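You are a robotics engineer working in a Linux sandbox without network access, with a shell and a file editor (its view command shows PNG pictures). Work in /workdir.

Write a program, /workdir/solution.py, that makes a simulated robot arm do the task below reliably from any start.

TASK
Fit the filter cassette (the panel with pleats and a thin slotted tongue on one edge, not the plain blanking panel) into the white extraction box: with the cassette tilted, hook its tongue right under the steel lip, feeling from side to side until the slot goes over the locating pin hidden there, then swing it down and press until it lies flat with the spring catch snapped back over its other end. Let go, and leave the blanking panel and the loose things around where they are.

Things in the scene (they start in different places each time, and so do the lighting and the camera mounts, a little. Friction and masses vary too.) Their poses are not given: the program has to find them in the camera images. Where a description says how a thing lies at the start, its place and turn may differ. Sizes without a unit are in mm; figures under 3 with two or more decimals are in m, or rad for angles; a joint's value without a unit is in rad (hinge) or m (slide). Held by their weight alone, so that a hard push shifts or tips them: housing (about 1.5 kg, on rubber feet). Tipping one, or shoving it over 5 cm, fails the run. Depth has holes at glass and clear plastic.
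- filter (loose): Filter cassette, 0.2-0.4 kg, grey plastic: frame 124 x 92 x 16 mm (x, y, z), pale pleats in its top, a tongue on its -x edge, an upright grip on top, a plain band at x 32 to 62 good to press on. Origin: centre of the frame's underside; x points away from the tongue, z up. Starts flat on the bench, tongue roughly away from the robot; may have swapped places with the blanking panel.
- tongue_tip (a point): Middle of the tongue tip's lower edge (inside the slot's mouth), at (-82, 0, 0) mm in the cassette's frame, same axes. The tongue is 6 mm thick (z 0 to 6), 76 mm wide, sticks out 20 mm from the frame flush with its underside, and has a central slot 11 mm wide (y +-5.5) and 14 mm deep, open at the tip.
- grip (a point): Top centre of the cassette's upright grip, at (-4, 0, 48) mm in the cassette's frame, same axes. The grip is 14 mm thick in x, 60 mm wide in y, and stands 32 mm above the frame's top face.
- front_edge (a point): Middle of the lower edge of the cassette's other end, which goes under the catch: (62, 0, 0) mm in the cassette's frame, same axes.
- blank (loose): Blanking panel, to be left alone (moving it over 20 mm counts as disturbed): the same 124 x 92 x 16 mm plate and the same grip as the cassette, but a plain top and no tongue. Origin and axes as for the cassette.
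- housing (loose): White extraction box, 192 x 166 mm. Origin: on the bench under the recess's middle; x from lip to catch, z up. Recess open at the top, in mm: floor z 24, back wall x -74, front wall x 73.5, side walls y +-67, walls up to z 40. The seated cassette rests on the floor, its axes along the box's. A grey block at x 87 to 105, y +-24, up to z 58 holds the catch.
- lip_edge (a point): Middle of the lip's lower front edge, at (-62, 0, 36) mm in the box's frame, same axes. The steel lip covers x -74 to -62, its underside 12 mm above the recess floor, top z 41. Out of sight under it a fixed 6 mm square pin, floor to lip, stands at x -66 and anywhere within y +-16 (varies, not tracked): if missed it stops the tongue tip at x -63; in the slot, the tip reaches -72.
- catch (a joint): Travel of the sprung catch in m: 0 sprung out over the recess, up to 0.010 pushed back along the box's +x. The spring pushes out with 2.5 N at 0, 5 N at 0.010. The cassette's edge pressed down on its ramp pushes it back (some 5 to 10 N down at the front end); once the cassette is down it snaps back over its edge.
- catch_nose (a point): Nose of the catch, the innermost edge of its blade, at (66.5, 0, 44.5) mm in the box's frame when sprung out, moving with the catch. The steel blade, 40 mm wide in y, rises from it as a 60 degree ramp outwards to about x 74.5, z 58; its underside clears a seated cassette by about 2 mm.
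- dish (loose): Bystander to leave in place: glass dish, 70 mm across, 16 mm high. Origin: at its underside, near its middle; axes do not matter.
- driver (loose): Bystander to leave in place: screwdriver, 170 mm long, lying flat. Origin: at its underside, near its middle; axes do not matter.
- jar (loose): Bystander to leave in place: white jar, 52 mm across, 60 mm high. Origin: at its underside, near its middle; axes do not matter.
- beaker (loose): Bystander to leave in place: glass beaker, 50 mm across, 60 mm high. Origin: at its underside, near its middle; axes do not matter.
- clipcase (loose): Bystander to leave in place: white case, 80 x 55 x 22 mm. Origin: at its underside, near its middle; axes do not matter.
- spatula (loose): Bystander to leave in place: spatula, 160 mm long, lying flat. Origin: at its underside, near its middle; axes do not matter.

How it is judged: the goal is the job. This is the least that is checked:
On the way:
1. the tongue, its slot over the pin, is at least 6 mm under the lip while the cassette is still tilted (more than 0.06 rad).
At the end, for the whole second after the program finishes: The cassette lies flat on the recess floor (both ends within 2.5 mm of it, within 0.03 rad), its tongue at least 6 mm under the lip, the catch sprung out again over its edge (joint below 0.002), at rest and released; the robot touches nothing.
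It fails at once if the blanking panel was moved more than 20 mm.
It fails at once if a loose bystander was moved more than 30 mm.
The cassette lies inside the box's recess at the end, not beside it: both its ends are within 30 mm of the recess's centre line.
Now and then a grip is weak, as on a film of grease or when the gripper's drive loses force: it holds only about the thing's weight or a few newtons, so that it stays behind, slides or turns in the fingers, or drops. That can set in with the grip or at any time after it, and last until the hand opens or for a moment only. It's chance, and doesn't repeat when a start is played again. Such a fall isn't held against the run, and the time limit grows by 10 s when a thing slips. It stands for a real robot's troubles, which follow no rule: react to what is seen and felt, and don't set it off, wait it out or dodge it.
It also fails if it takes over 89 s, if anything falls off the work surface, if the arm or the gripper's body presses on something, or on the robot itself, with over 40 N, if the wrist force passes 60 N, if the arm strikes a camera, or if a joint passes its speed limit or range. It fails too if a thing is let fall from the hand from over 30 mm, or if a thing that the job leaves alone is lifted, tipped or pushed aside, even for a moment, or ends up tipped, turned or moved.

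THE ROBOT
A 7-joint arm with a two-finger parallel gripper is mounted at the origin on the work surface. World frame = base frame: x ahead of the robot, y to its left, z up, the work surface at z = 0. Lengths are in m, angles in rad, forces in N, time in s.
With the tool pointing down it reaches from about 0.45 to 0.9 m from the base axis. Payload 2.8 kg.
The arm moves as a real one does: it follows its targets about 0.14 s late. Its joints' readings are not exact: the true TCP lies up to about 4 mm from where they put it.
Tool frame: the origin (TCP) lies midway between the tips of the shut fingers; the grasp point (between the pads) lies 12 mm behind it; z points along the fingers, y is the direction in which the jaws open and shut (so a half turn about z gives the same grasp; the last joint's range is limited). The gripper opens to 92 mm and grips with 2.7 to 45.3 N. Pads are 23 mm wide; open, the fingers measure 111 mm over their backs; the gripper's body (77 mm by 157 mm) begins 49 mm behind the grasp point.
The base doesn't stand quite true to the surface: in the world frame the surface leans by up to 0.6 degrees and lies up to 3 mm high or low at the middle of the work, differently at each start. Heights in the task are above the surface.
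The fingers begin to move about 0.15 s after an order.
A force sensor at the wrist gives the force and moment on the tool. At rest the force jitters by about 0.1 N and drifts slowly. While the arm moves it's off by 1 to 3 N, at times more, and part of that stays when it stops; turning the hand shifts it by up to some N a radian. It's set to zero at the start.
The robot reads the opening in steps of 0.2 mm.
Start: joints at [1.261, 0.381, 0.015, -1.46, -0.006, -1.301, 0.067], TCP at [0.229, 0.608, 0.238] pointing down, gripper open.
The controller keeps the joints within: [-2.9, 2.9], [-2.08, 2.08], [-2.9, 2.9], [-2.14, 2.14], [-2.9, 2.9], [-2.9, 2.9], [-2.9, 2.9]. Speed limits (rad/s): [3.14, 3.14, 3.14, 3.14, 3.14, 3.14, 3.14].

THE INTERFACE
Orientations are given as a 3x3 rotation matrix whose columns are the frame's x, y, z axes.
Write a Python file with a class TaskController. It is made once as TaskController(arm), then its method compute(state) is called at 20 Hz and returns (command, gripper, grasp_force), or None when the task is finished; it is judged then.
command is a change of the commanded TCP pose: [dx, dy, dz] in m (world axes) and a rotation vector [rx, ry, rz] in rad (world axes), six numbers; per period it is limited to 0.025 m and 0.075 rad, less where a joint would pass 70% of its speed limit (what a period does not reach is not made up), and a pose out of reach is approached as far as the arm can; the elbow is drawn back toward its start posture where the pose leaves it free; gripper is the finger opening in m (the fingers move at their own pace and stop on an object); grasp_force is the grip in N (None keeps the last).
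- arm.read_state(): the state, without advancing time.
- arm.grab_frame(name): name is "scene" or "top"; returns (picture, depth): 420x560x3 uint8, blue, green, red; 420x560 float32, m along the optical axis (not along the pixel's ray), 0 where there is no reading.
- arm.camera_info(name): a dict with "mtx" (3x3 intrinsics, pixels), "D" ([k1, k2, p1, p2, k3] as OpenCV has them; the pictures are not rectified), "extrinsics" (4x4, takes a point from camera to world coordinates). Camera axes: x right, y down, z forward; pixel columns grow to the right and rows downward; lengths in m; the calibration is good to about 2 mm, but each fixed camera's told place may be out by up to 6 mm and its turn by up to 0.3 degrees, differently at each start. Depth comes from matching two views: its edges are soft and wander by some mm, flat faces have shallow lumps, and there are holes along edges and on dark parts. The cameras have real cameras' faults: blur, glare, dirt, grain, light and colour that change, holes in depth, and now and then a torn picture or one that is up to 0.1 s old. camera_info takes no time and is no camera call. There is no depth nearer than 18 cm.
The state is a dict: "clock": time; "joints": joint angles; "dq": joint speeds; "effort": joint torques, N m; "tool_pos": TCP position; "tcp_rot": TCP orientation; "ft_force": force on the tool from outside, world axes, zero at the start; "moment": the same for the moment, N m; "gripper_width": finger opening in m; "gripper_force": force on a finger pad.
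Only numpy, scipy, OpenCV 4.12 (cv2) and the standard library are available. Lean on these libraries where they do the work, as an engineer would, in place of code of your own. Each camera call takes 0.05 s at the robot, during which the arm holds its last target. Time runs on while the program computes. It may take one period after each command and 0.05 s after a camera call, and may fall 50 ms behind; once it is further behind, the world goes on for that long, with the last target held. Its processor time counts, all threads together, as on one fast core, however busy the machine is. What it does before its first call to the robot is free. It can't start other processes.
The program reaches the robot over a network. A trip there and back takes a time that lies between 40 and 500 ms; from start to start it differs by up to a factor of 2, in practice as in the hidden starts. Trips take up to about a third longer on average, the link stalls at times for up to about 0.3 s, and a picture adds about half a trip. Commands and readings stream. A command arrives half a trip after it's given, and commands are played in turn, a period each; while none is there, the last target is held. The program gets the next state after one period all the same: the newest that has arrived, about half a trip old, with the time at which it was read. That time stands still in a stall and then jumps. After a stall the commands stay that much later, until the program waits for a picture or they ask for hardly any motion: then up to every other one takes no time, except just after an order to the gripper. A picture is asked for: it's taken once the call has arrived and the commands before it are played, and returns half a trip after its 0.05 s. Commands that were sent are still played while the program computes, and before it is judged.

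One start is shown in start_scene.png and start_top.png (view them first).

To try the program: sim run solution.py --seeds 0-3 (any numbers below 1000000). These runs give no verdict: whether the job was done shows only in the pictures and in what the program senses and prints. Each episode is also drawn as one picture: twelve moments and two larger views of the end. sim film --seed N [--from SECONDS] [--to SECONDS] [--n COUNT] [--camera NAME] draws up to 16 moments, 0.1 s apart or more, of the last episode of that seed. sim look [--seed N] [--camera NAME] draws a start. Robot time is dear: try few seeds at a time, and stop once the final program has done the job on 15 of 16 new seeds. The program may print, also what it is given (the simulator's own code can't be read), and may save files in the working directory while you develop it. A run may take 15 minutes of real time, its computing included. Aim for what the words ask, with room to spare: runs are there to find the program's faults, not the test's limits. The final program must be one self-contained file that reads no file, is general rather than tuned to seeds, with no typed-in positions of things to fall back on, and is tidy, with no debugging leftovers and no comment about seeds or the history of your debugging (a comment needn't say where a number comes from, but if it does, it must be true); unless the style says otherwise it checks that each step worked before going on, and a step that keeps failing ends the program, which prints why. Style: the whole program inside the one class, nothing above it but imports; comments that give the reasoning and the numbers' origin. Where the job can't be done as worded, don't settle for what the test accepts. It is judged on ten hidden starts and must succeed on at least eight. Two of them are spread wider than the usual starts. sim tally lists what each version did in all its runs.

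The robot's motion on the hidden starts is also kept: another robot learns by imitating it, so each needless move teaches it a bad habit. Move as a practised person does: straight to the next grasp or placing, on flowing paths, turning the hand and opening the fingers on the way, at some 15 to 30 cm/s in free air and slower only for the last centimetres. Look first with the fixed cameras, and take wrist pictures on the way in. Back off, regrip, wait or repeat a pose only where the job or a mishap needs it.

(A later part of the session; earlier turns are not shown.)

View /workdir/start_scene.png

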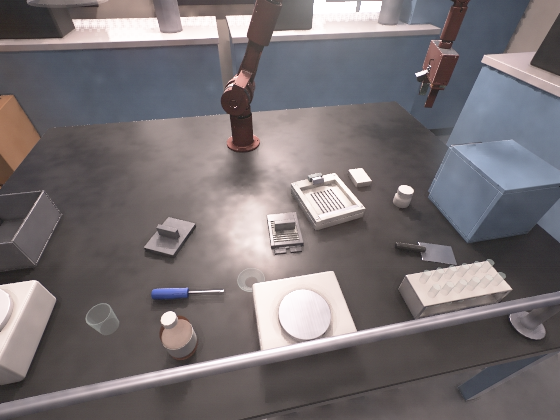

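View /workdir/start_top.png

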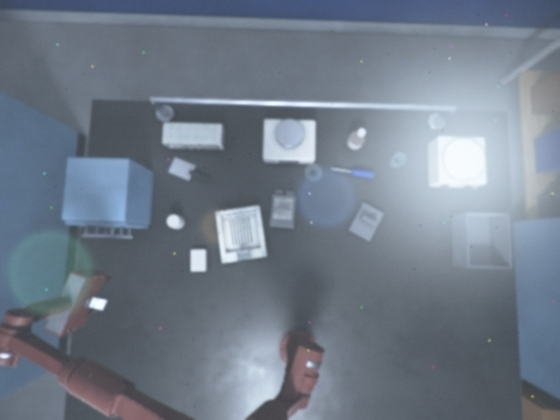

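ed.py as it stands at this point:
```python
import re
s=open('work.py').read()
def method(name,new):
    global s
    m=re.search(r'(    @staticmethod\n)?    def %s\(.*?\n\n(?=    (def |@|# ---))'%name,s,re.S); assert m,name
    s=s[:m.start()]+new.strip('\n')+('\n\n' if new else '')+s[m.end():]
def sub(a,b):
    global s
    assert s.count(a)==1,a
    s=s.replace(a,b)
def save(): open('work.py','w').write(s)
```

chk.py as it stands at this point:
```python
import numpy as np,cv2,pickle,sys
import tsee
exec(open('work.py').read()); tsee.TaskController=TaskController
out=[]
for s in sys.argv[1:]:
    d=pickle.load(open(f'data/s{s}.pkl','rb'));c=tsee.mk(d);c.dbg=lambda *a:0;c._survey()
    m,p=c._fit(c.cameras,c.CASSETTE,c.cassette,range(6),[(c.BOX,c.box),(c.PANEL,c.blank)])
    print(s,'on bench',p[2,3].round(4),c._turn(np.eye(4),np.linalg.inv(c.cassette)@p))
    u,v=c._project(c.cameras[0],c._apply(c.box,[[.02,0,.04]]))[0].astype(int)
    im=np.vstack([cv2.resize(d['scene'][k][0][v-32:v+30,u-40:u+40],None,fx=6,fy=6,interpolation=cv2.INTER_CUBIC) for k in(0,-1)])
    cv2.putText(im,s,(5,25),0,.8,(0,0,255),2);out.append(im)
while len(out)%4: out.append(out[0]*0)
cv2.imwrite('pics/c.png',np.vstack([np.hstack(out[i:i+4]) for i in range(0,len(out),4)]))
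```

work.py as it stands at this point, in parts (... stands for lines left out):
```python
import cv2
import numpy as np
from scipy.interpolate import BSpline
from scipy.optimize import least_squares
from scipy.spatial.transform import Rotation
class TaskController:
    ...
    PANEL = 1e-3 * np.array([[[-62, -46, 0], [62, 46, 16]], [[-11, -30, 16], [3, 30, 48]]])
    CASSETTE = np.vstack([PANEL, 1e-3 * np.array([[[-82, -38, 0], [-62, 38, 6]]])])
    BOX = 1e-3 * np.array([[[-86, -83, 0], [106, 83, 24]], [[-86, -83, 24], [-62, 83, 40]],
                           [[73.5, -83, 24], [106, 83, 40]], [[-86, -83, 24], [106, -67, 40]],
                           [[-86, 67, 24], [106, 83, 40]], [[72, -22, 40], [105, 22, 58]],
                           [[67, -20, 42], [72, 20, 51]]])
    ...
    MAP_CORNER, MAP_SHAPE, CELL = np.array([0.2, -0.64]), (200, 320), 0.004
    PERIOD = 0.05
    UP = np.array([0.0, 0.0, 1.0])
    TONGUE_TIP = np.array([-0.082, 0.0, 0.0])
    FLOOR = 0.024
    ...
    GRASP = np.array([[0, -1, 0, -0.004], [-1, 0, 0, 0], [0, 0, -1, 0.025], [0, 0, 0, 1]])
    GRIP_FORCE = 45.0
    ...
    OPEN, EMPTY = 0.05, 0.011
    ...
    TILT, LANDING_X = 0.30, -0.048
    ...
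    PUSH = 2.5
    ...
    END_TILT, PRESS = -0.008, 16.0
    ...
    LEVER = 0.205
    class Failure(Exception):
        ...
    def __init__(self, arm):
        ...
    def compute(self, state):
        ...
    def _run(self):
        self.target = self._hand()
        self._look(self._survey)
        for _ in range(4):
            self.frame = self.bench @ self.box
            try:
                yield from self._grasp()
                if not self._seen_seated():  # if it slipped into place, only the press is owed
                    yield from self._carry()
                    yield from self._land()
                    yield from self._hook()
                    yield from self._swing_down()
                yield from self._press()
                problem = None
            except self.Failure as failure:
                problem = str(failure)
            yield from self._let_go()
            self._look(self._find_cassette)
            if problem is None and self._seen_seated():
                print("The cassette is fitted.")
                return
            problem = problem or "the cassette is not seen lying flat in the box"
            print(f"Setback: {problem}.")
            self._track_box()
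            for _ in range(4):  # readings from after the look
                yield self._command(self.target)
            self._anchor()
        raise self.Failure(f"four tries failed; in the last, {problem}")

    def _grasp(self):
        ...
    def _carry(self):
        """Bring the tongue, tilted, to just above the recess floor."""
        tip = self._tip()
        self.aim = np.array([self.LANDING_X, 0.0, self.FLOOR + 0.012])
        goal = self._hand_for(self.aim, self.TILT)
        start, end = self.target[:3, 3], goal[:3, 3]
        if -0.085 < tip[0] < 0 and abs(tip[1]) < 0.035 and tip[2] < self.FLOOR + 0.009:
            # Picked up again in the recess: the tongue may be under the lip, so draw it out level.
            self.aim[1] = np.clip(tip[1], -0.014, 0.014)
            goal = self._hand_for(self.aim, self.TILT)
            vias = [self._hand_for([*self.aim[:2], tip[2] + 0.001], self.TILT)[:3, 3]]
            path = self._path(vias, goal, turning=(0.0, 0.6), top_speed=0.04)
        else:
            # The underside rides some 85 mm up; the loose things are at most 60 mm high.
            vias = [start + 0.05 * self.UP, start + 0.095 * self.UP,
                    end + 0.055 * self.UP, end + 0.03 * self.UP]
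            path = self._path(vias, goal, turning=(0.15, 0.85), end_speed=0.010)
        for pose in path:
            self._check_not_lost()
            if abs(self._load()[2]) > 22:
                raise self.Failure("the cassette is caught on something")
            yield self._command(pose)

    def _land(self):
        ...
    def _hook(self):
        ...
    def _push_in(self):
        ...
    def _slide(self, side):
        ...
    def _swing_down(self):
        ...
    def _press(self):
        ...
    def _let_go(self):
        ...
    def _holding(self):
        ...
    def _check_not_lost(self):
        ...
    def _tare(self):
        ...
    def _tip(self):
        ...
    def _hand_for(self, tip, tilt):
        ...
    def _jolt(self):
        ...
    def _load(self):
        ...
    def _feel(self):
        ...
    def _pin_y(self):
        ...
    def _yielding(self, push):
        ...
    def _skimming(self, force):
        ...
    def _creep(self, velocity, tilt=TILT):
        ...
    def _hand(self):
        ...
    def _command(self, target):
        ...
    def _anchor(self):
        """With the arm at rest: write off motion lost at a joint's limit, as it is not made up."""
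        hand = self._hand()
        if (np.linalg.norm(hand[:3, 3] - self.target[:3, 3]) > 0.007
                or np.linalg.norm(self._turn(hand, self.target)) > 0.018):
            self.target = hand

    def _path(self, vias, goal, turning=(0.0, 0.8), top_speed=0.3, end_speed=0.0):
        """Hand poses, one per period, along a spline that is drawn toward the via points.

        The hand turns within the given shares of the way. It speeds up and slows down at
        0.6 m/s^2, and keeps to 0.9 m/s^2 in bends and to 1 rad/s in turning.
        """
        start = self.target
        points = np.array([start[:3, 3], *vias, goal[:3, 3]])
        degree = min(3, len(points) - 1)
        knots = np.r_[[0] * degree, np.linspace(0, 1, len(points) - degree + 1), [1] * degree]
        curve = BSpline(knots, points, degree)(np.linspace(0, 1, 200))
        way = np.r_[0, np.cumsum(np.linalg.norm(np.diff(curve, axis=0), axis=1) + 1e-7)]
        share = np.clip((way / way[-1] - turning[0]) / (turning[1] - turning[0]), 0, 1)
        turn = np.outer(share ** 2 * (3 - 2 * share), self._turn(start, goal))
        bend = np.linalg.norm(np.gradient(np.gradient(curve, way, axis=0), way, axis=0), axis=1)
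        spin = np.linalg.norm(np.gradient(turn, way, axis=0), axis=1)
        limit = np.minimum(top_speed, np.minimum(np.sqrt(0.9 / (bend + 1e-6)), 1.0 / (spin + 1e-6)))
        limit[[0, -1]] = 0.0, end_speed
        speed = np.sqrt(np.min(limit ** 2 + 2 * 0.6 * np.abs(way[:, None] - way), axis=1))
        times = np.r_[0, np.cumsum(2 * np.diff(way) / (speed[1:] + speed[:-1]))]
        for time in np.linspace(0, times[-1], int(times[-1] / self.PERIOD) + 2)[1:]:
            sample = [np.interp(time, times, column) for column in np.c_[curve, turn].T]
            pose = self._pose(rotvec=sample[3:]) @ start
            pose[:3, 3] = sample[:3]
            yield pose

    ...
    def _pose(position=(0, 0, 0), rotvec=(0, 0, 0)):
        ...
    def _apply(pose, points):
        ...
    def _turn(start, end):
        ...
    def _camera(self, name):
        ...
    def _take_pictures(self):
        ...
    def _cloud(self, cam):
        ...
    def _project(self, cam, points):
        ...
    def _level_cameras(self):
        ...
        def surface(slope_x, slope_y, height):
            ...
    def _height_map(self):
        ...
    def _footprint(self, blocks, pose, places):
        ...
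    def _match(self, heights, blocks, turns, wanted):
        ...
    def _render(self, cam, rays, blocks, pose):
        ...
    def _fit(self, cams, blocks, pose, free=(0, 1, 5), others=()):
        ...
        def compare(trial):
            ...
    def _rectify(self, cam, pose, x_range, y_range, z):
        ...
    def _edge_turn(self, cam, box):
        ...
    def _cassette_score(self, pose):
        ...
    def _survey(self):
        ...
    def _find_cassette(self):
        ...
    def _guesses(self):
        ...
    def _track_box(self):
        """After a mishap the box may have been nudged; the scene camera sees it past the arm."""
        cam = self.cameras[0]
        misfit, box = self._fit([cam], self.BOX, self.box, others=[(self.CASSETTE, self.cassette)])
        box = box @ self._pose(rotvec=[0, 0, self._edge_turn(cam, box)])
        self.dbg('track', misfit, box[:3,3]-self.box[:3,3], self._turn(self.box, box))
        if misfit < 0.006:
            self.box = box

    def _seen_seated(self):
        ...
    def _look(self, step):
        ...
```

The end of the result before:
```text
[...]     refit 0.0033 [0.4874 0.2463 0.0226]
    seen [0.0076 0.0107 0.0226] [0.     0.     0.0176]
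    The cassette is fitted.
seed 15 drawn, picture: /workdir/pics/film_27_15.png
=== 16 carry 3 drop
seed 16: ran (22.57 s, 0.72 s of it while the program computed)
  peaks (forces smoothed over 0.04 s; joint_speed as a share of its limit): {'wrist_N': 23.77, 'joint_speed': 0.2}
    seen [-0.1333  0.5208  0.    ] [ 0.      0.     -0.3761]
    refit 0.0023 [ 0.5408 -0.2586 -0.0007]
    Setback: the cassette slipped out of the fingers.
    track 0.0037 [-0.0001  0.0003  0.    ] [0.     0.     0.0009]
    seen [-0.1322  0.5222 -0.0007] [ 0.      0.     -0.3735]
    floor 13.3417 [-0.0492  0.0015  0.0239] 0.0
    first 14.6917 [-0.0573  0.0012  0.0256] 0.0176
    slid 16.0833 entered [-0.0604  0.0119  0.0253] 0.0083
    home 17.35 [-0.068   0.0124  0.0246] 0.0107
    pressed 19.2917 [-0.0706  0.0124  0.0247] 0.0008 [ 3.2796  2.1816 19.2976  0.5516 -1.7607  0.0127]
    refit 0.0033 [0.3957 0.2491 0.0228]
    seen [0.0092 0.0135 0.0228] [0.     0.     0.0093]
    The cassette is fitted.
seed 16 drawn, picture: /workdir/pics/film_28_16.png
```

```bash
cd /workdir; python3 - <<'E'
from ed import *
sub("top_speed=0.3, end_speed=0.0):","top_speed=0.3, end_speed=0.0, braking=0.6):")
sub('''        speed = np.sqrt(np.min(''','''        limit = np.minimum(limit, np.sqrt(end_speed ** 2 + 2 * braking * (way[-1] - way)))
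        speed = np.sqrt(np.min(''')
sub('''It speeds up and slows down at
        0.6 m/s^2, and keeps''','''It changes speed at up to
        0.6 m/s^2, and keeps''')
sub("end_speed=0.010)","end_speed=0.010, braking=0.2)")
sub('''60 mm high.
''','''60 mm high.
            # Braking early leaves time to react if the cassette drops just over the box.
''')
sub('''print("The cassette is fitted.")''','''x, y, z = 1000 * (np.linalg.inv(self.box) @ self.cassette)[:3, 3]
                print(f"Fitted: the cassette lies flat at ({x:.0f}, {y:.0f}, {z:.0f}) mm in the box.")''')
save()
E
grep -v 'self.dbg(' work.py > solution.py; awk 'length>102' solution.py; sed -n 1,375p solution.py; python3 chk.py 9 10 11 12 13 14 15 16 >/dev/null
```

View /workdir/pics/c.png

```text
        tongue, beyond = (z[(np.abs(x - at) < 0.006) & (np.abs(y) < 0.034)] for at in (-0.074, -0.095))
import cv2
import numpy as np
from scipy.interpolate import BSpline
from scipy.optimize import least_squares
from scipy.spatial.transform import Rotation


class TaskController:
    """Fits the filter cassette into the extraction box.

    The cameras place things to within about 1 cm, which is enough to grasp the cassette and to
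    lower it into the recess. Floor, pin, slot and back wall are then found by touch.
    The job is one generator that yields a command per period. Poses are 4x4 matrices; units are
    m, rad, N and s. The "bench" frame is the world frame, leaned so that the surface is z = 0.
    """

    # Shapes as blocks (low corner, high corner), from the task's sizes. Where the box's 192 mm
    # lie along x was read off the pictures; two blocks stand for the catch and its holder.
    PANEL = 1e-3 * np.array([[[-62, -46, 0], [62, 46, 16]], [[-11, -30, 16], [3, 30, 48]]])
    CASSETTE = np.vstack([PANEL, 1e-3 * np.array([[[-82, -38, 0], [-62, 38, 6]]])])
    BOX = 1e-3 * np.array([[[-86, -83, 0], [106, 83, 24]], [[-86, -83, 24], [-62, 83, 40]],
                           [[73.5, -83, 24], [106, 83, 40]], [[-86, -83, 24], [106, -67, 40]],
                           [[-86, 67, 24], [106, 83, 40]], [[72, -22, 40], [105, 22, 58]],
                           [[67, -20, 42], [72, 20, 51]]])
    # Height map over all that the arm can reach ahead of it; a cell is about one top-view pixel.
    MAP_CORNER, MAP_SHAPE, CELL = np.array([0.2, -0.64]), (200, 320), 0.004

    PERIOD = 0.05
    UP = np.array([0.0, 0.0, 1.0])
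    TONGUE_TIP = np.array([-0.082, 0.0, 0.0])
    FLOOR = 0.024
    # The hand in the cassette's frame. The jaws shut across the grip's 14 mm, so the pads' faces
    # set the cassette's x, tilt and turn; the fingertips stay 9 mm above the pleats.
    GRASP = np.array([[0, -1, 0, -0.004], [-1, 0, 0, 0], [0, 0, -1, 0.025], [0, 0, 0, 1]])
    GRIP_FORCE = 45.0
    # Finger openings: 18 mm to spare on either side of the grip, and too narrow to be on it.
    OPEN, EMPTY = 0.05, 0.011
    # At this tilt the tongue still fits right under the lip (10 of 12 mm), and with its tip
    # lowered at this x there are 12 mm to spare toward the lip and as many toward the catch.
    TILT, LANDING_X = 0.30, -0.048
    # Push while feeling for the slot: ten times the force noise in slow moves, and well under
    # the 5 to 8 N at which the box was measured to slide.
    PUSH = 2.5
    # The swing ends just past level, so that the press bears on the front end, where the catch
    # takes up to 10 N.
    END_TILT, PRESS = -0.008, 16.0
    # Height of the force sensor over the tilted tongue's tip, measured as moment over force.
    LEVER = 0.205

    class Failure(Exception):
        """A step did not work; the message says why."""

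    def __init__(self, arm):
        self.arm = arm
        self.states = []
        self.opening = self.OPEN
        self.job = self._run()

    def compute(self, state):
        self.state = state
        self.states = self.states[-11:] + [state]
        try:
            return next(self.job, None)
        except self.Failure as failure:
            print(f"Giving up: {failure}.")
            return None

    # ---------------------------------------------------------------- the job

    def _run(self):
        self.target = self._hand()
        self._look(self._survey)
        for _ in range(4):
            self.frame = self.bench @ self.box
            try:
                yield from self._grasp()
                if not self._seen_seated():  # if it slipped into place, only the press is owed
                    yield from self._carry()
                    yield from self._land()
                    yield from self._hook()
                    yield from self._swing_down()
                yield from self._press()
                problem = None
            except self.Failure as failure:
                problem = str(failure)
            yield from self._let_go()
            self._look(self._find_cassette)
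            if problem is None and self._seen_seated():
                x, y, z = 1000 * (np.linalg.inv(self.box) @ self.cassette)[:3, 3]
                print(f"Fitted: the cassette lies flat at ({x:.0f}, {y:.0f}, {z:.0f}) mm in the box.")
                return
            problem = problem or "the cassette is not seen lying flat in the box"
            print(f"Setback: {problem}.")
            self._track_box()
            for _ in range(4):  # readings from after the look
                yield self._command(self.target)
            self._anchor()
        raise self.Failure(f"four tries failed; in the last, {problem}")

    def _grasp(self):
        cassette = self.bench @ self.cassette
        grasp = min((self.GRASP, self.GRASP @ self._pose(rotvec=[0, 0, np.pi])),
                    key=lambda g: np.linalg.norm(self._turn(self.target, cassette @ g)))
        self.in_hand = self._pose(-self.TONGUE_TIP) @ grasp
        goal = cassette @ grasp
        start, end, back = self.target[:3, 3], goal[:3, 3], -goal[:3, 2]
        vias = [end + 0.11 * back, end + 0.05 * back]
        if np.linalg.norm(end - start) > 0.3:  # a long way bows outward, to stay within reach
            middle = (start + vias[0]) / 2
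            middle[:2] *= max(1.0, 0.55 / np.hypot(*middle[:2]))
            vias.insert(0, middle)
        for pose in self._path(vias, goal):
            if self._jolt() > 12:
                raise self.Failure("the hand met something on its way to the grip")
            yield self._command(pose)
        self.opening = 0.0
        for _ in range(30):
            yield self._command(self.target)
            if self._holding() and self.state["gripper_force"] > 0.5 * self.GRIP_FORCE:
                break
        else:
            raise self.Failure("the fingers got no firm hold of the grip")
        # Along the pads, the hold is wherever the hand really came to rest.
        self.in_hand[1:3, 3] = (np.linalg.inv(cassette) @ self._hand())[1:3, 3]
        self._anchor()
        self._tare()
        self.aim = self._tip()
        self.floor = self.aim[2]

    def _carry(self):
        """Bring the tongue, tilted, to just above the recess floor."""
        tip = self._tip()
        self.aim = np.array([self.LANDING_X, 0.0, self.FLOOR + 0.012])
        goal = self._hand_for(self.aim, self.TILT)
        start, end = self.target[:3, 3], goal[:3, 3]
        if -0.085 < tip[0] < 0 and abs(tip[1]) < 0.035 and tip[2] < self.FLOOR + 0.009:
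            # Picked up again in the recess: the tongue may be under the lip, so draw it out level.
            self.aim[1] = np.clip(tip[1], -0.014, 0.014)
            goal = self._hand_for(self.aim, self.TILT)
            vias = [self._hand_for([*self.aim[:2], tip[2] + 0.001], self.TILT)[:3, 3]]
            path = self._path(vias, goal, turning=(0.0, 0.6), top_speed=0.04)
        else:
            # The underside rides some 85 mm up; the loose things are at most 60 mm high.
            # Braking early leaves time to react if the cassette drops just over the box.
            vias = [start + 0.05 * self.UP, start + 0.095 * self.UP,
                    end + 0.055 * self.UP, end + 0.03 * self.UP]
            path = self._path(vias, goal, turning=(0.15, 0.85), end_speed=0.010, braking=0.2)
        for pose in path:
            self._check_not_lost()
            if abs(self._load()[2]) > 22:
                raise self.Failure("the cassette is caught on something")
            yield self._command(pose)

    def _land(self):
        """Lower the tongue onto the floor: this gives its height and zeroes the force sensor."""
        while True:
            # Moving briskly shakes the force by 3 N or more, so a light touch is only believed
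            # once the arm has slowed down, and at a height where the floor can be.
            brisk = np.linalg.norm(self.states[-5]["tool_pos"] - self.state["tool_pos"]) > 0.008
            high = self._tip()[2] > self.FLOOR + 0.009
            if self._jolt() > (8.0 if brisk or high else 1.5):
                break
            if self.aim[2] < self.FLOOR - 0.016:
                raise self.Failure("the recess floor was not felt")
            yield self._creep([0, 0, -0.010])
        self._tare()
        self.floor = self._tip()[2]
        if abs(self.floor - self.FLOOR) > 0.009:
            raise self.Failure("the tongue touched down at the wrong height")
        self.aim[2] = self.floor + 0.0015

    def _hook(self):
        """Push the tongue under the lip and feel along the pin until the slot goes over it."""
        self.touches = []
        yield from self._push_in()
        first = self._tip()
        side = 1.0 if self._pin_y() > first[1] else -1.0
        for _ in range(5):
            start = self._tip()
            outcome = yield from self._slide(side)
            tip = self._tip()
            self.aim[1] = tip[1] - 0.0005 * side
            if outcome == "entered":
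                self.aim[0] = min(self.aim[0], start[0] - 0.004)
            if outcome != "wrong way":
                yield from self._push_in()
            went_in = first[0] - self._tip()[0] > 0.008  # the back wall is 11 mm past the pin's face
            # The slot may have been over the pin from the first. Then the tongue is deep, and is
            # stopped sideways within about the slot's 5 mm of play, short of the side walls (21 mm).
            trapped = (outcome == "stopped" and self._tip()[0] < -0.065
                       and abs(tip[1] - start[1]) < 0.008 and side * tip[1] < 0.015)
            if went_in or trapped:
                return
            side = -side
        raise self.Failure("the slot did not go over the pin")

    def _push_in(self):
        """Advance along the floor until the tongue bears steadily on something."""
        bearing = 0
        for _ in range(160):
            tip, force, push = self._feel()
            bearing = bearing + 1 if push > 0.5 else 0
            if bearing >= 6 and push > 0.6 * self.PUSH:
                return
            if tip[0] < -0.090:
                break
            if bearing == 1:  # the aim is some 3 mm ahead, which the arm would build up to a shove
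                self.aim[0] = max(self.aim[0], tip[0] - 0.0003)
            speed = self._yielding(push) if bearing else -0.010
            yield self._creep([speed, 0.002 * force[1], self._skimming(force)])
        raise self.Failure("the tongue met neither the pin nor the back wall")

    def _slide(self, side):
        """Slide sideways, pushing lightly, until "entered", "stopped" or gone the "wrong way"."""
        start_x, start_y, _ = self._tip()
        stopped = 0
        for _ in range(160):
            tip, force, push = self._feel()
            if tip[0] < start_x - 0.002 and push < 0.5:
                return "entered"
            if min(side * (tip[1] - start_y), side * (tip[1] - self._pin_y())) > 0.009:
                return "wrong way"
            # More drag than friction explains (measured near 0.3; 0.45 allowed) is a stop.
            drag = -side * force[1] - 0.45 * (abs(force[0]) + abs(force[2]))
            stopped = stopped + 1 if drag > 0.6 else 0
            if stopped >= 3 or side * tip[1] > 0.027:
                return "stopped"
            if push < 0.5:  # the way ahead may be open: stop sliding and try it
                self.aim[1] += 0.3 * (tip[1] + 0.002 * side - self.aim[1])
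                velocity = [-0.008, 0]
            else:  # 10 mm/s gives the tongue 0.5 s within the slot's play
                velocity = [self._yielding(push), 0.010 * side]
            yield self._creep([*velocity, self._skimming(force)])
        raise self.Failure("the tongue stuck while feeling for the pin")

    def _swing_down(self):
        """Pivot about the tongue's tip, keeping it on the floor and at the back wall."""
        wall_x, start_z = self._tip()[0], self.aim[2]
        self.aim[0] = wall_x + 0.0005  # the wrist lags as the turn sets in, which adds to the push
        for share in (1 - np.cos(np.linspace(0, np.pi, 30)[1:])) / 2:
            load = self._load()
            if load[2] > 28:
                raise self.Failure("the cassette jammed while swinging down")
            self.aim[0] = np.clip(self.aim[0], wall_x - 0.003, wall_x + 0.002)
            self.aim[2] = start_z + share ** 2 * (self.floor - 0.002 - start_z)
            yield self._creep([self._yielding(load[0]), 0.002 * load[1], 0],
                              self.TILT + share * (self.END_TILT - self.TILT))

    def _press(self):
        """Press the cassette home, harder than the catch can resist, and check its height."""
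        pressed = 0
        for _ in range(70):
            load = self._load()
            pressed = pressed + 1 if load[2] > self.PRESS else 0
            if pressed >= 2:
                break
            speed = max(0.0007 * (load[2] - self.PRESS - 4), -0.012)
            yield self._creep([0, 0.002 * load[1], speed], self.END_TILT)
        else:
            raise self.Failure("the cassette gave no resistance when pressed")
        # Were the front end on the wall or the catch, the grip would stand 9 mm or more higher.
        if self._tip()[2] > self.floor + 0.004:
            raise self.Failure("the cassette did not go down flat")

    def _let_go(self):
        """Take the load off, open, and rise until the cameras can see under the hand."""
        hand = self._hand()
        self.cassette = (np.linalg.inv(self.bench) @ hand @ np.linalg.inv(self.in_hand)
                         @ self._pose(-self.TONGUE_TIP))
        self.opening = self.OPEN
        if self.state["gripper_width"] < self.EMPTY:
            # The arm lags its target; call off any descent before it lands on the fallen cassette.
            while self.target[2, 3] < hand[2, 3]:
                yield self._command(self._pose(0.015 * self.UP) @ self.target)
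        else:
            for pose in self._path([], hand):
                yield self._command(pose)
            for _ in range(30):
                if self.state["gripper_width"] > 0.017:
                    break
                yield self._command(self.target)
            else:
                raise self.Failure("the fingers did not open")
        place, back, jaws = self.target[:3, 3], -self.target[:3, 2], self.target[:3, 1]
        goal = self._pose([*place[:2], max(0.16, place[2] + 0.04)],
                          [0, 0, np.arctan2(-jaws[1], -jaws[0])])
        goal[:3, :3] = goal[:3, :3] @ self.GRASP[:3, :3]  # pointing straight down
        for pose in self._path([place + 0.03 * back], goal, turning=(0.3, 1.0)):
            yield self._command(pose)

    # ---------------------------------------------------------------- feeling

    def _holding(self):
        """Whether the pads lie flat on the 14 mm grip, neither prised apart nor shut on air."""
        return abs(self.state["gripper_width"] - 0.014) < 0.002

    def _check_not_lost(self):
        if self.state["gripper_width"] < self.EMPTY:
            raise self.Failure("the cassette slipped out of the fingers")

    def _tare(self):
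        """Zero the sensor on the readings from just before a contact."""
        self.zero = np.median([np.r_[s["ft_force"], s["moment"]] for s in self.states[:-3]], 0)

    def _tip(self):
        """Where the joints' readings put the held tongue's tip, in the box's frame."""
        return (np.linalg.inv(self.frame) @ self._hand() @ np.linalg.inv(self.in_hand))[:3, 3]

    def _hand_for(self, tip, tilt):
        return self.frame @ self._pose(tip, [0, -tilt, 0]) @ self.in_hand

    def _jolt(self):
        """Rise of the upward force over its recent level; this needs no true zero."""
        lift = [state["ft_force"][2] for state in self.states]
        return lift[-1] - np.median(lift[:9])

    def _load(self):
        """Contact force and moment along the box's axes."""
        wrench = np.r_[self.state["ft_force"], self.state["moment"]] - self.zero
        return (wrench.reshape(2, 3) @ self.frame[:3, :3]).ravel()

    def _feel(self):
        """The tip's place, the force on it, and the push on its end face; notes each firm touch."""
        if not self._holding():
            raise self.Failure("the cassette has come loose in the fingers")
        tip, load = self._tip(), self._load()
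        # Through the long lever the moments give the level forces with much less noise.
        force = np.array([-load[4] / self.LEVER, load[3] / self.LEVER, load[2]])
        push = force[0] - min(0.35 * (abs(force[1]) + abs(force[2])), 2.5)  # less rubbing
        if push > 1.0:
            self.touches.append((force[0], tip[1] * force[0] - load[5]))
        return tip, force, push

    def _pin_y(self):
        """Where the touches put the pin. The sensor is nearly over the tip, so Mz = -y * Fx."""
        forces, moments = np.array(self.touches).T
        return forces @ moments / (forces @ forces)

    def _yielding(self, push):
        """Speed along x that settles the push; stable for the measured 2 N/mm and 0.3 s delay."""
        return 0.001 * (push - self.PUSH)

    def _skimming(self, force):
        """Upward speed that keeps the tip 1 mm over the floor, giving way to floor and lip."""
        self.aim[2] = np.clip(self.aim[2], self.floor - 0.002, self.floor + 0.002)
        return 0.7 * (self.floor + 0.001 - self._tip()[2]) + 0.0004 * force[2]

    def _creep(self, velocity, tilt=TILT):
        """One period's move of the tongue's aim; none while a stalled link hides the forces."""
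        self._check_not_lost()
        if self.state["clock"] > self.states[-3]["clock"]:
            self.aim += np.array(velocity) * self.PERIOD
        return self._command(self._hand_for(self.aim, tilt))

    # ---------------------------------------------------------------- moving

    def _hand(self):
        pose = np.eye(4)
        pose[:3, :3], pose[:3, 3] = self.state["tcp_rot"], self.state["tool_pos"]
        return pose

    def _command(self, target):
        step = np.r_[target[:3, 3] - self.target[:3, 3], self._turn(self.target, target)]
        self.target = target
        return step, self.opening, self.GRIP_FORCE

    def _anchor(self):
        """With the arm at rest: write off motion lost at a joint's limit, as it is not made up."""
        hand = self._hand()
        if (np.linalg.norm(hand[:3, 3] - self.target[:3, 3]) > 0.007
                or np.linalg.norm(self._turn(hand, self.target)) > 0.018):
            self.target = hand

    def _path(self, vias, goal, turning=(0.0, 0.8), top_speed=0.3, end_speed=0.0, braking=0.6):
        """Hand poses, one per period, along a spline that is drawn toward the via points.
```

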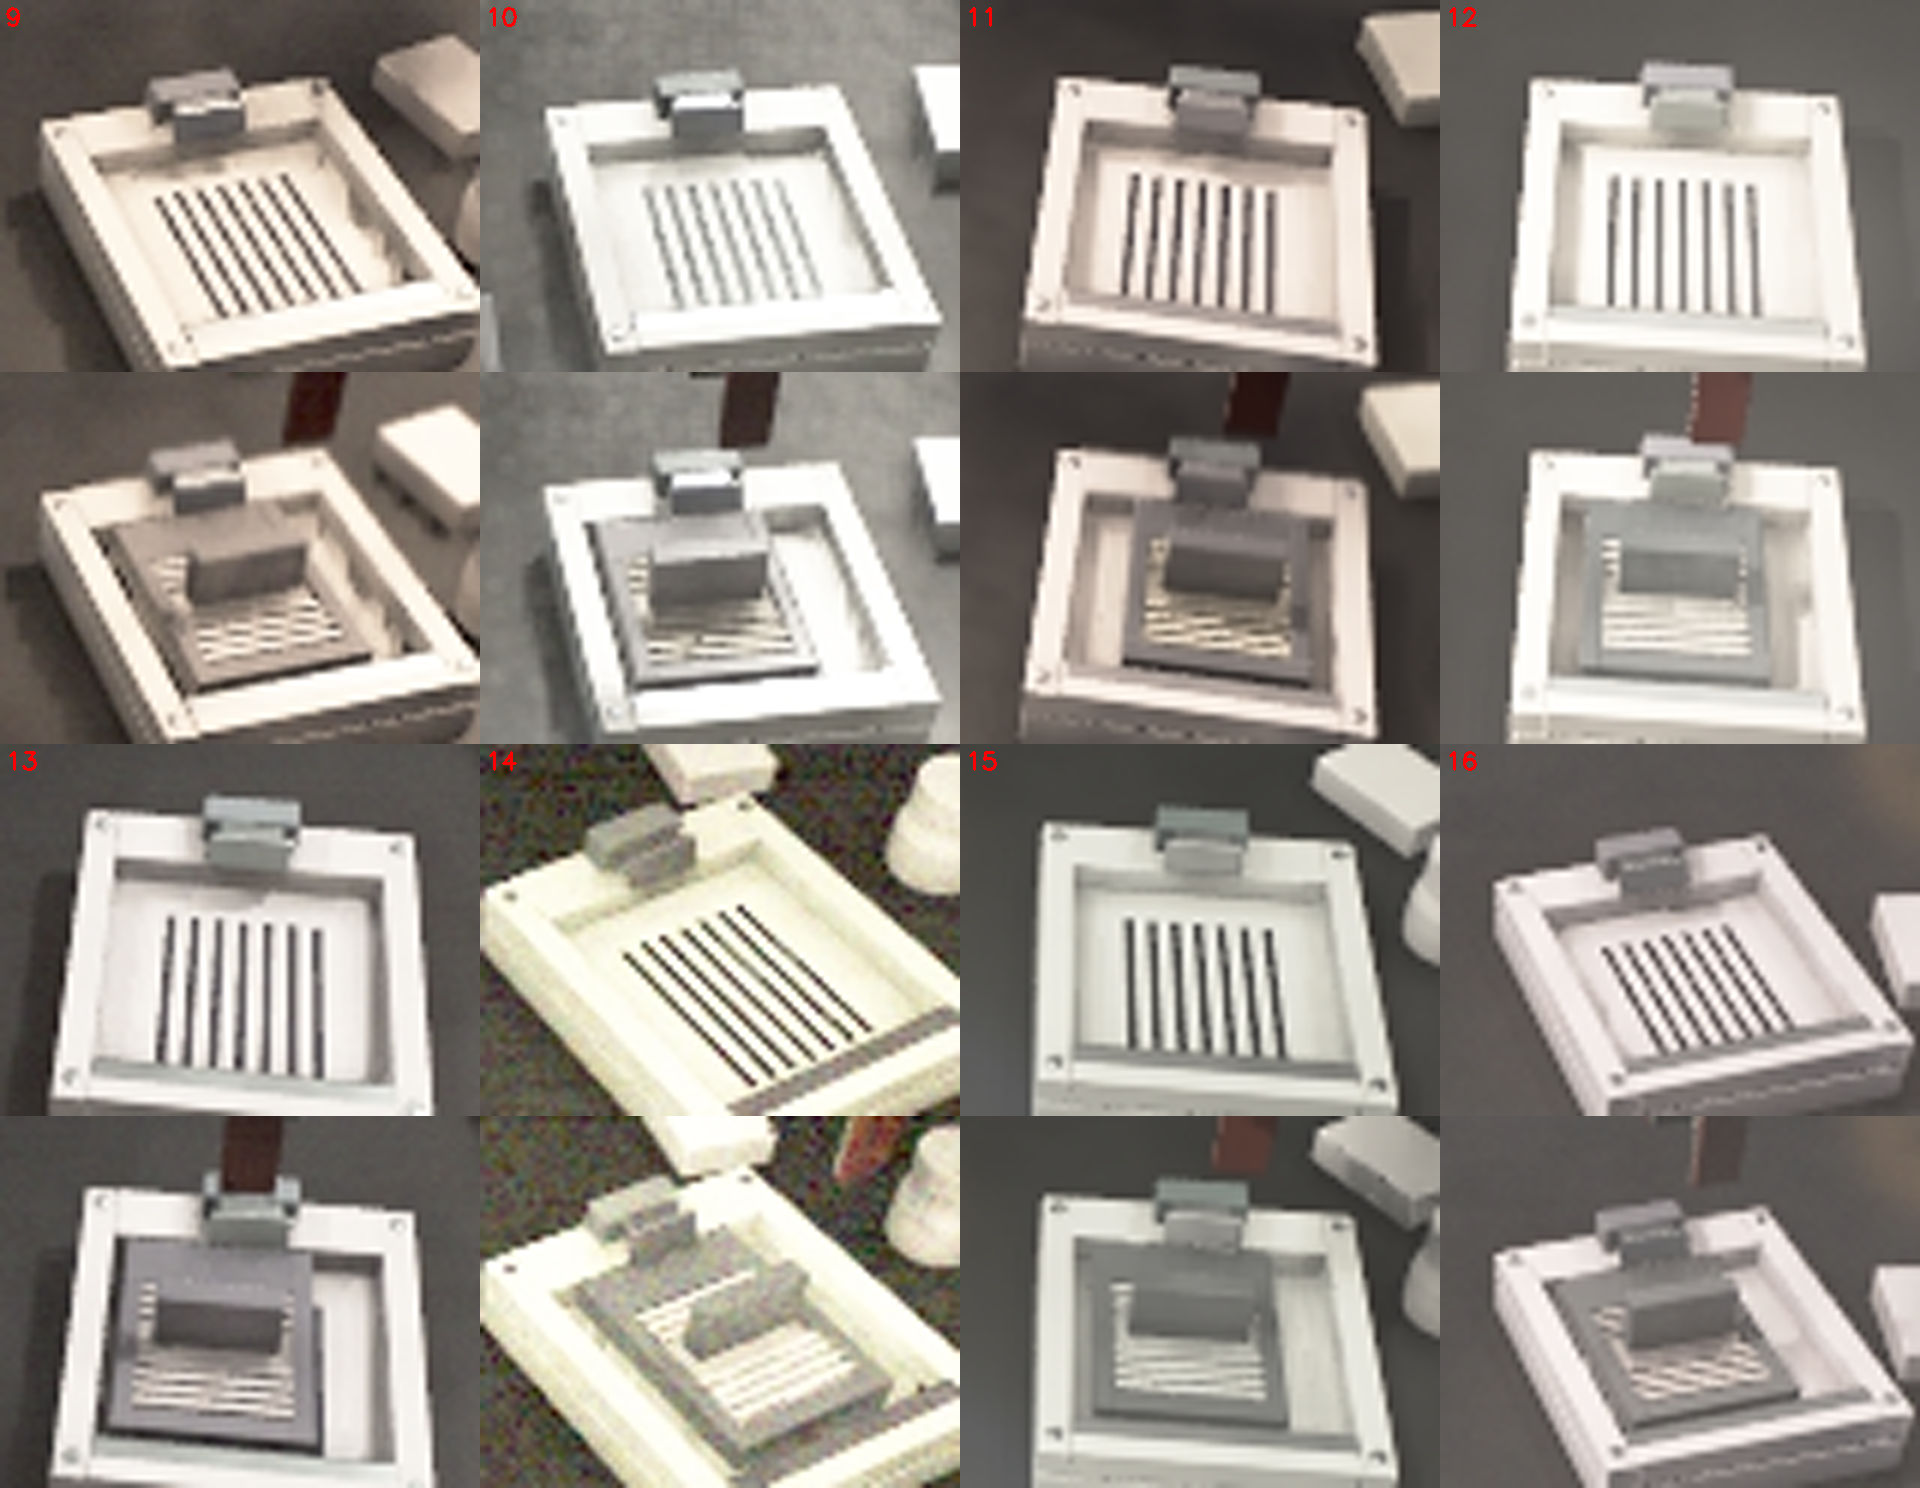

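```bash
cd /workdir; python3 - <<'E'
from ed import *
sub('''            self._track_box()
''','')
sub('''            self._look(self._find_cassette)
''','''            self._look(self._find_cassette)
            self._track_box()
''')
sub("After a mishap the box may have been nudged;","The box may have been nudged;")
sub('''        tongue, beyond = (z[(np.abs(x - at) < 0.006) & (np.abs(y) < 0.034)] for at in (-0.074, -0.095))''','''        tongue, beyond = (z[(np.abs(x - at) < 0.006) & (np.abs(y) < 0.034)]
                          for at in (-0.074, -0.095))''')
sub('''and well under
    # the 5 to 8 N''','''and under
    # the 4.5 to 8 N''')
save()
E
grep -v 'self.dbg(' work.py > solution.py; sim run solution.py --seeds 100-107 | grep -v '^  printed'
```

```text
seed 100: ran (18.92 s, 0.7 s of it while the program computed)
  peaks (forces smoothed over 0.04 s; joint_speed as a share of its limit): {'wrist_N': 18.09, 'joint_speed': 0.23}
    Fitted: the cassette lies flat at (9, -4, 24) mm in the box.
seed 101: ran (24.69 s, 0.61 s of it while the program computed)
  peaks (forces smoothed over 0.04 s; joint_speed as a share of its limit): {'wrist_N': 24.33, 'joint_speed': 0.21}
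    Setback: the cassette slipped out of the fingers.
    Fitted: the cassette lies flat at (10, 1, 24) mm in the box.
seed 102: ran (19.29 s, 0.98 s of it while the program computed)
  peaks (forces smoothed over 0.04 s; joint_speed as a share of its limit): {'wrist_N': 15.49, 'joint_speed': 0.36}
    Fitted: the cassette lies flat at (9, -9, 23) mm in the box.
seed 103: ran (19.89 s, 0.68 s of it while the program computed)
  peaks (forces smoothed over 0.04 s; joint_speed as a share of its limit): {'wrist_N': 16.89, 'joint_speed': 0.5}
    Fitted: the cassette lies flat at (12, -10, 24) mm in the box.
seed 104: ran (18.56 s, 0.72 s of it while the program computed)
  peaks (forces smoothed over 0.04 s; joint_speed as a share of its limit): {'wrist_N': 15.74, 'joint_speed': 0.31}
    Fitted: the cassette lies flat at (10, 1, 23) mm in the box.
seed 105: ran (18.13 s, 0.75 s of it while the program computed)
  peaks (forces smoothed over 0.04 s; joint_speed as a share of its limit): {'wrist_N': 16.43, 'joint_speed': 0.28}
    Fitted: the cassette lies flat at (8, 5, 24) mm in the box.
seed 106: ran (19.46 s, 0.39 s of it while the program computed)
  peaks (forces smoothed over 0.04 s; joint_speed as a share of its limit): {'wrist_N': 23.75, 'joint_speed': 0.28}
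    Fitted: the cassette lies flat at (10, 19, 23) mm in the box.
seed 107: ran (18.67 s, 0.57 s of it while the program computed)
  peaks (forces smoothed over 0.04 s; joint_speed as a share of its limit): {'wrist_N': 23.69, 'joint_speed': 0.3}
    Fitted: the cassette lies flat at (10, -1, 24) mm in the box.
seed 100 drawn, picture: /workdir/pics/film_36_100.png
seed 101 drawn, picture: /workdir/pics/film_36_101.png
seed 102 drawn, picture: /workdir/pics/film_36_102.png
seed 103 drawn, picture: /workdir/pics/film_36_103.png
seed 104 drawn, picture: /workdir/pics/film_36_104.png
seed 105 drawn, picture: /workdir/pics/film_36_105.png
seed 106 drawn, picture: /workdir/pics/film_36_106.png
seed 107 drawn, picture: /workdir/pics/film_36_107.png
8 run
```

```bash
cd /workdir; sim run solution.py --seeds 108-115 | grep -v -e '^  printed' -e drawn; sim tally | tail -4; python3 - <<'E'
import cv2,glob,numpy as np
o=[]
for s in range(100,116):
    im=cv2.imread(glob.glob(f'pics/film_*_{s}.png')[0])[820:1010,790:1070]
    im=cv2.resize(im,None,fx=1.75,fy=1.75,interpolation=cv2.INTER_CUBIC);cv2.putText(im,str(s),(5,25),0,.8,(0,255,255),2);o.append(im)
cv2.imwrite('pics/ends.png',np.vstack([np.hstack(o[i:i+4]) for i in range(0,16,4)]))
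E
```

View /workdir/pics/ends.png

View /workdir/pics/film_36_101.png

```text
seed 108: ran (19.42 s, 0.98 s of it while the program computed)
  peaks (forces smoothed over 0.04 s; joint_speed as a share of its limit): {'wrist_N': 20.15, 'joint_speed': 0.31}
    Fitted: the cassette lies flat at (10, -7, 24) mm in the box.
seed 109: ran (19.36 s, 0.43 s of it while the program computed)
  peaks (forces smoothed over 0.04 s; joint_speed as a share of its limit): {'wrist_N': 18.88, 'joint_speed': 0.41}
    Fitted: the cassette lies flat at (8, -8, 24) mm in the box.
seed 110: ran (22.12 s, 0.77 s of it while the program computed)
  peaks (forces smoothed over 0.04 s; joint_speed as a share of its limit): {'wrist_N': 19.77, 'joint_speed': 0.19}
    Fitted: the cassette lies flat at (6, 14, 23) mm in the box.
seed 111: ran (18.25 s, 0.37 s of it while the program computed)
  peaks (forces smoothed over 0.04 s; joint_speed as a share of its limit): {'wrist_N': 15.65, 'joint_speed': 0.24}
    Fitted: the cassette lies flat at (8, -8, 23) mm in the box.
seed 112: ran (18.12 s, 0.57 s of it while the program computed)
  peaks (forces smoothed over 0.04 s; joint_speed as a share of its limit): {'wrist_N': 20.41, 'joint_speed': 0.22}
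    Fitted: the cassette lies flat at (8, -3, 23) mm in the box.
seed 113: ran (18.75 s, 0.53 s of it while the program computed)
  peaks (forces smoothed over 0.04 s; joint_speed as a share of its limit): {'wrist_N': 16.32, 'joint_speed': 0.23}
    Fitted: the cassette lies flat at (7, -8, 23) mm in the box.
seed 114: ran (17.45 s, 0.53 s of it while the program computed)
  peaks (forces smoothed over 0.04 s; joint_speed as a share of its limit): {'wrist_N': 19.05, 'joint_speed': 0.28}
    Fitted: the cassette lies flat at (8, -8, 23) mm in the box.
seed 115: ran (21.81 s, 0.57 s of it while the program computed)
  peaks (forces smoothed over 0.04 s; joint_speed as a share of its limit): {'wrist_N': 19.69, 'joint_speed': 0.24}
    Setback: the cassette slipped out of the fingers.
    Fitted: the cassette lies flat at (9, 1, 22) mm in the box.
8 run
version 9, dev.py: 2 runs, on seeds 10,12; peak wrist force 50 N, highest fall 57 mm, largest shift of a thing to be left alone 0 mm
version 10, dev.py: 1 runs, on seeds 15; peak wrist force 19 N, highest fall 35 mm, largest shift of a thing to be left alone 0 mm
version 11, dev.py: 1 runs, on seeds 16; peak wrist force 24 N, highest fall 2 mm, largest shift of a thing to be left alone 0 mm
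version 12, solution.py as it stands: 16 runs, on seeds 100-115; peak wrist force 24 N, highest fall 0 mm, largest shift of a thing to be left alone 0 mm
```

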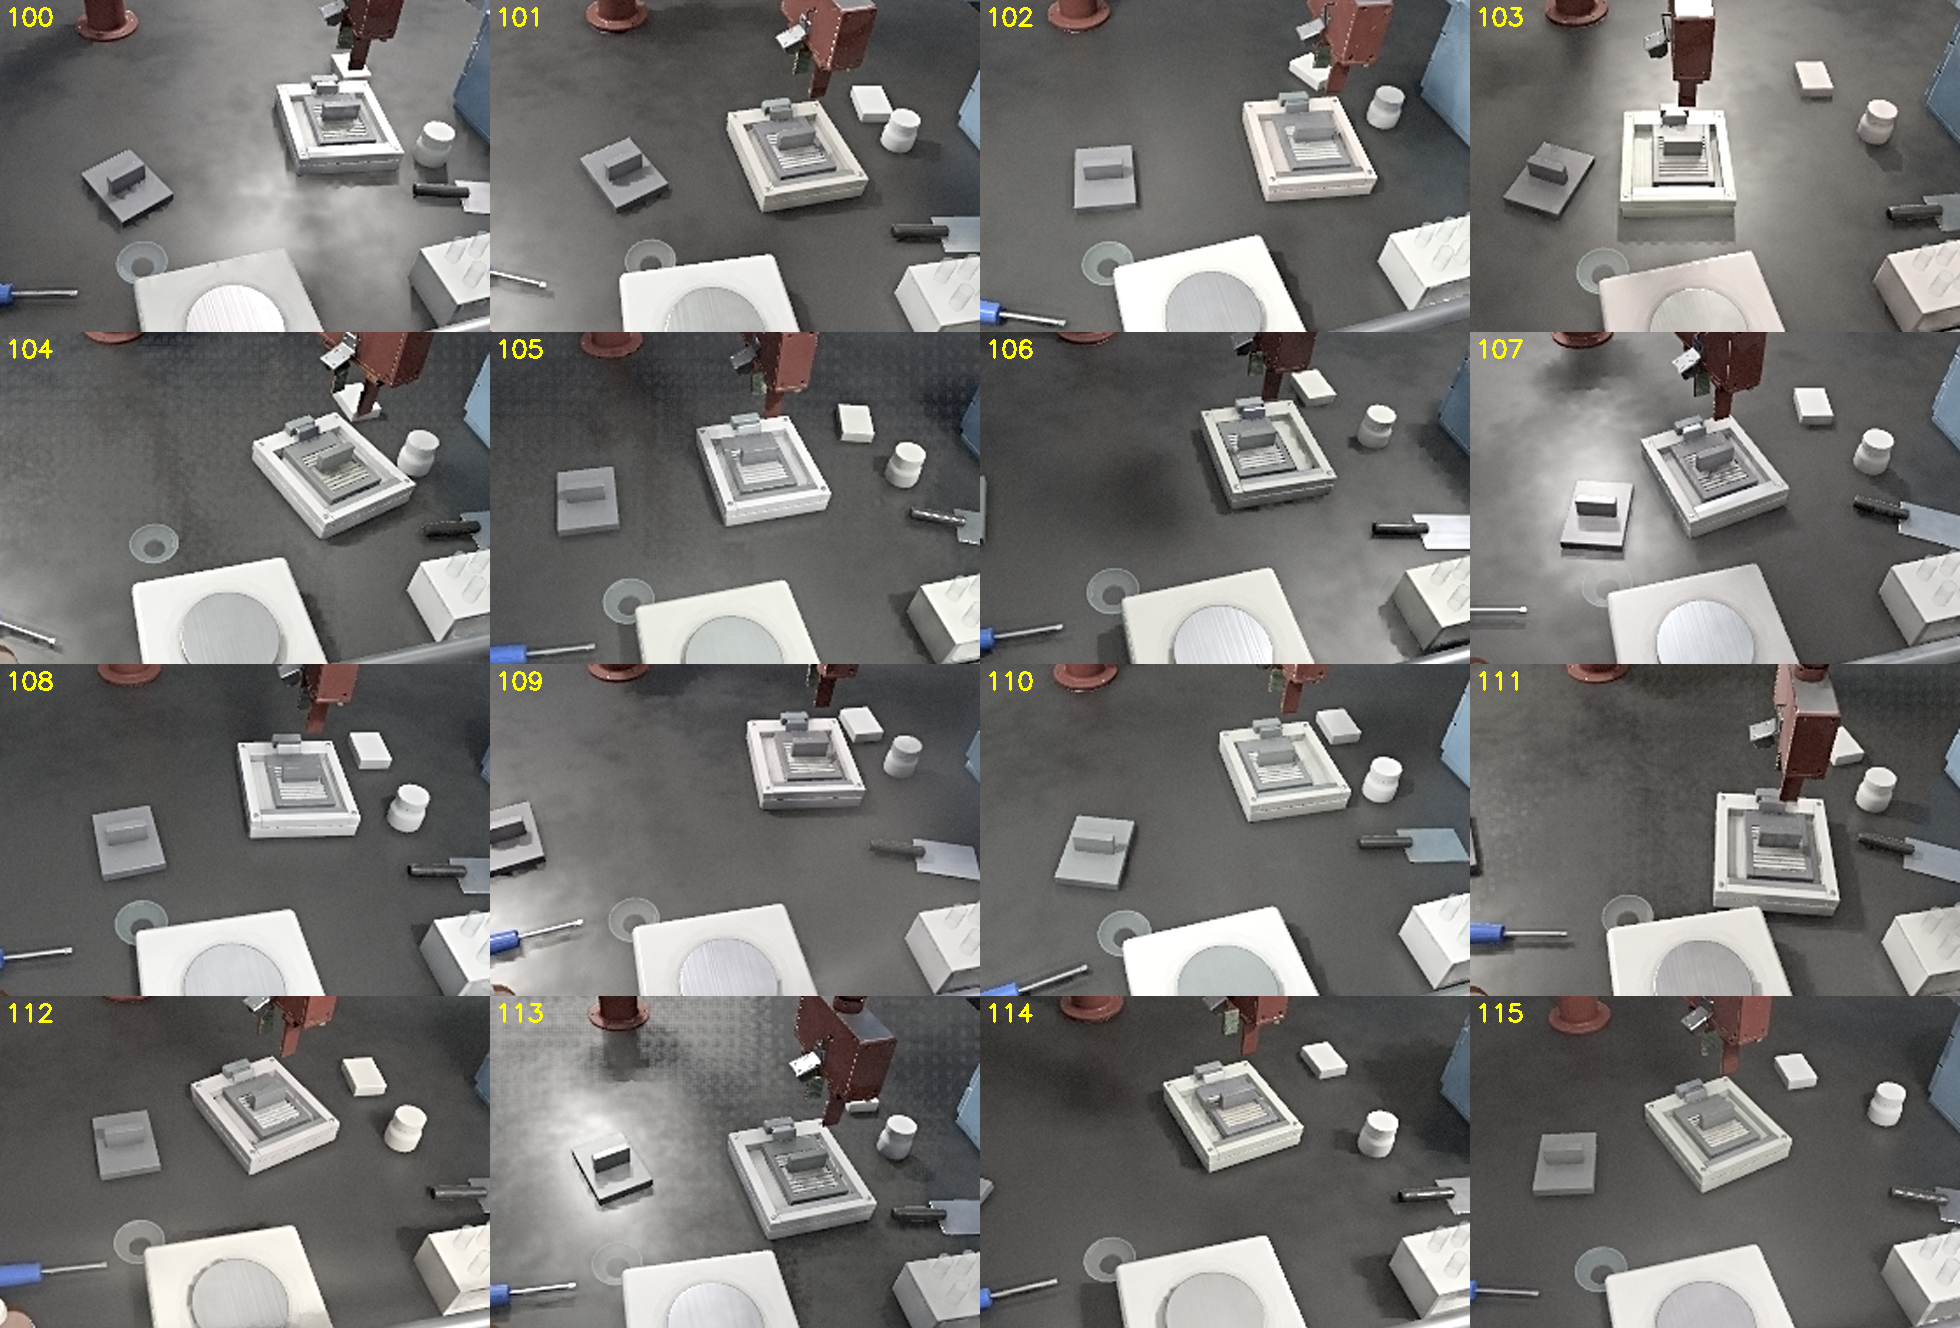

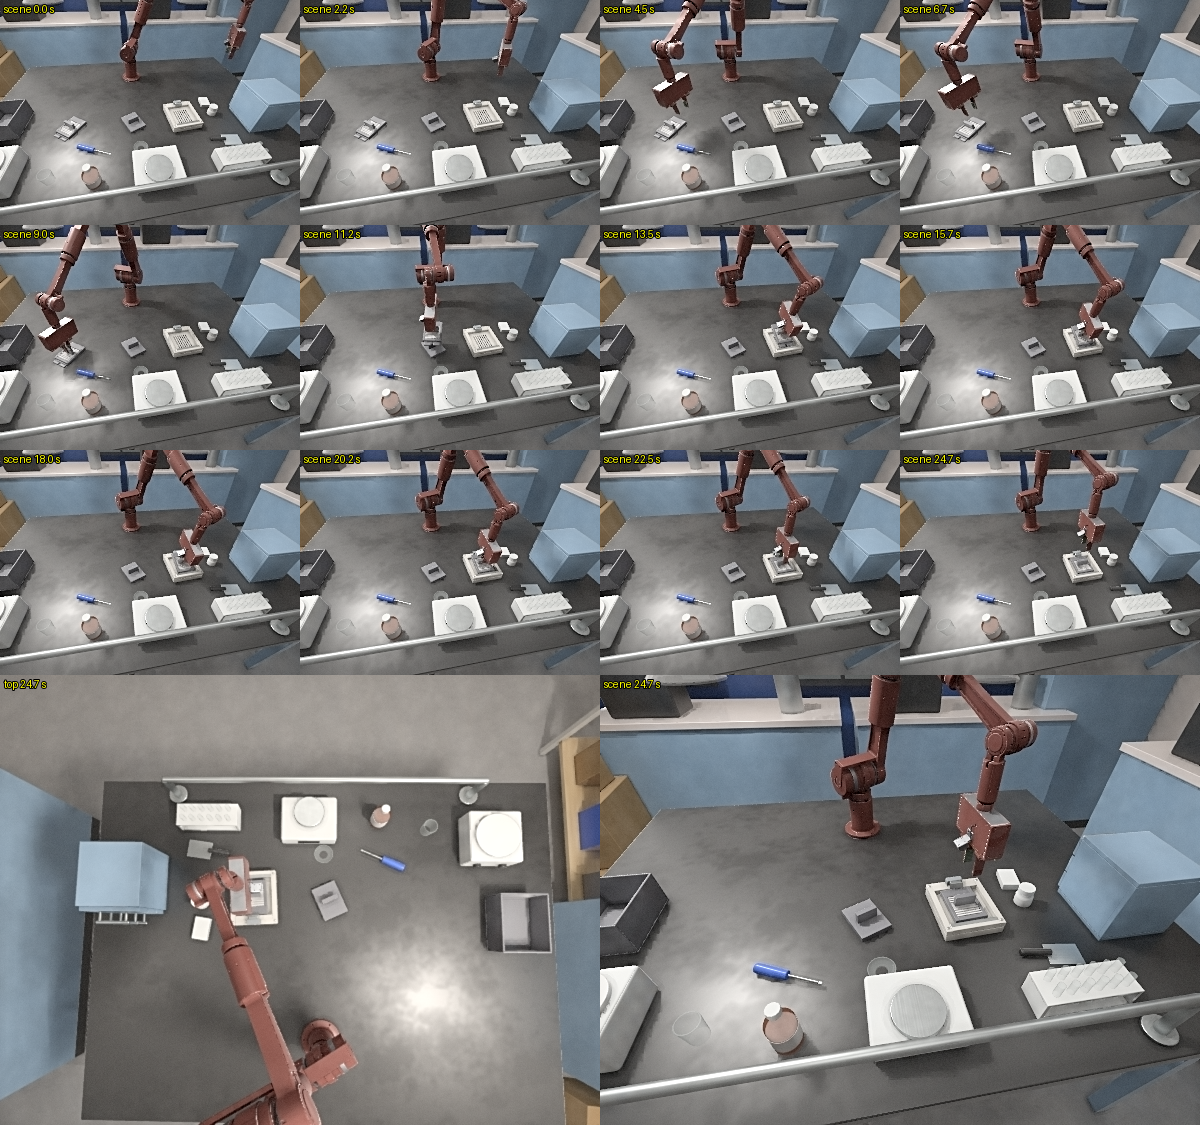

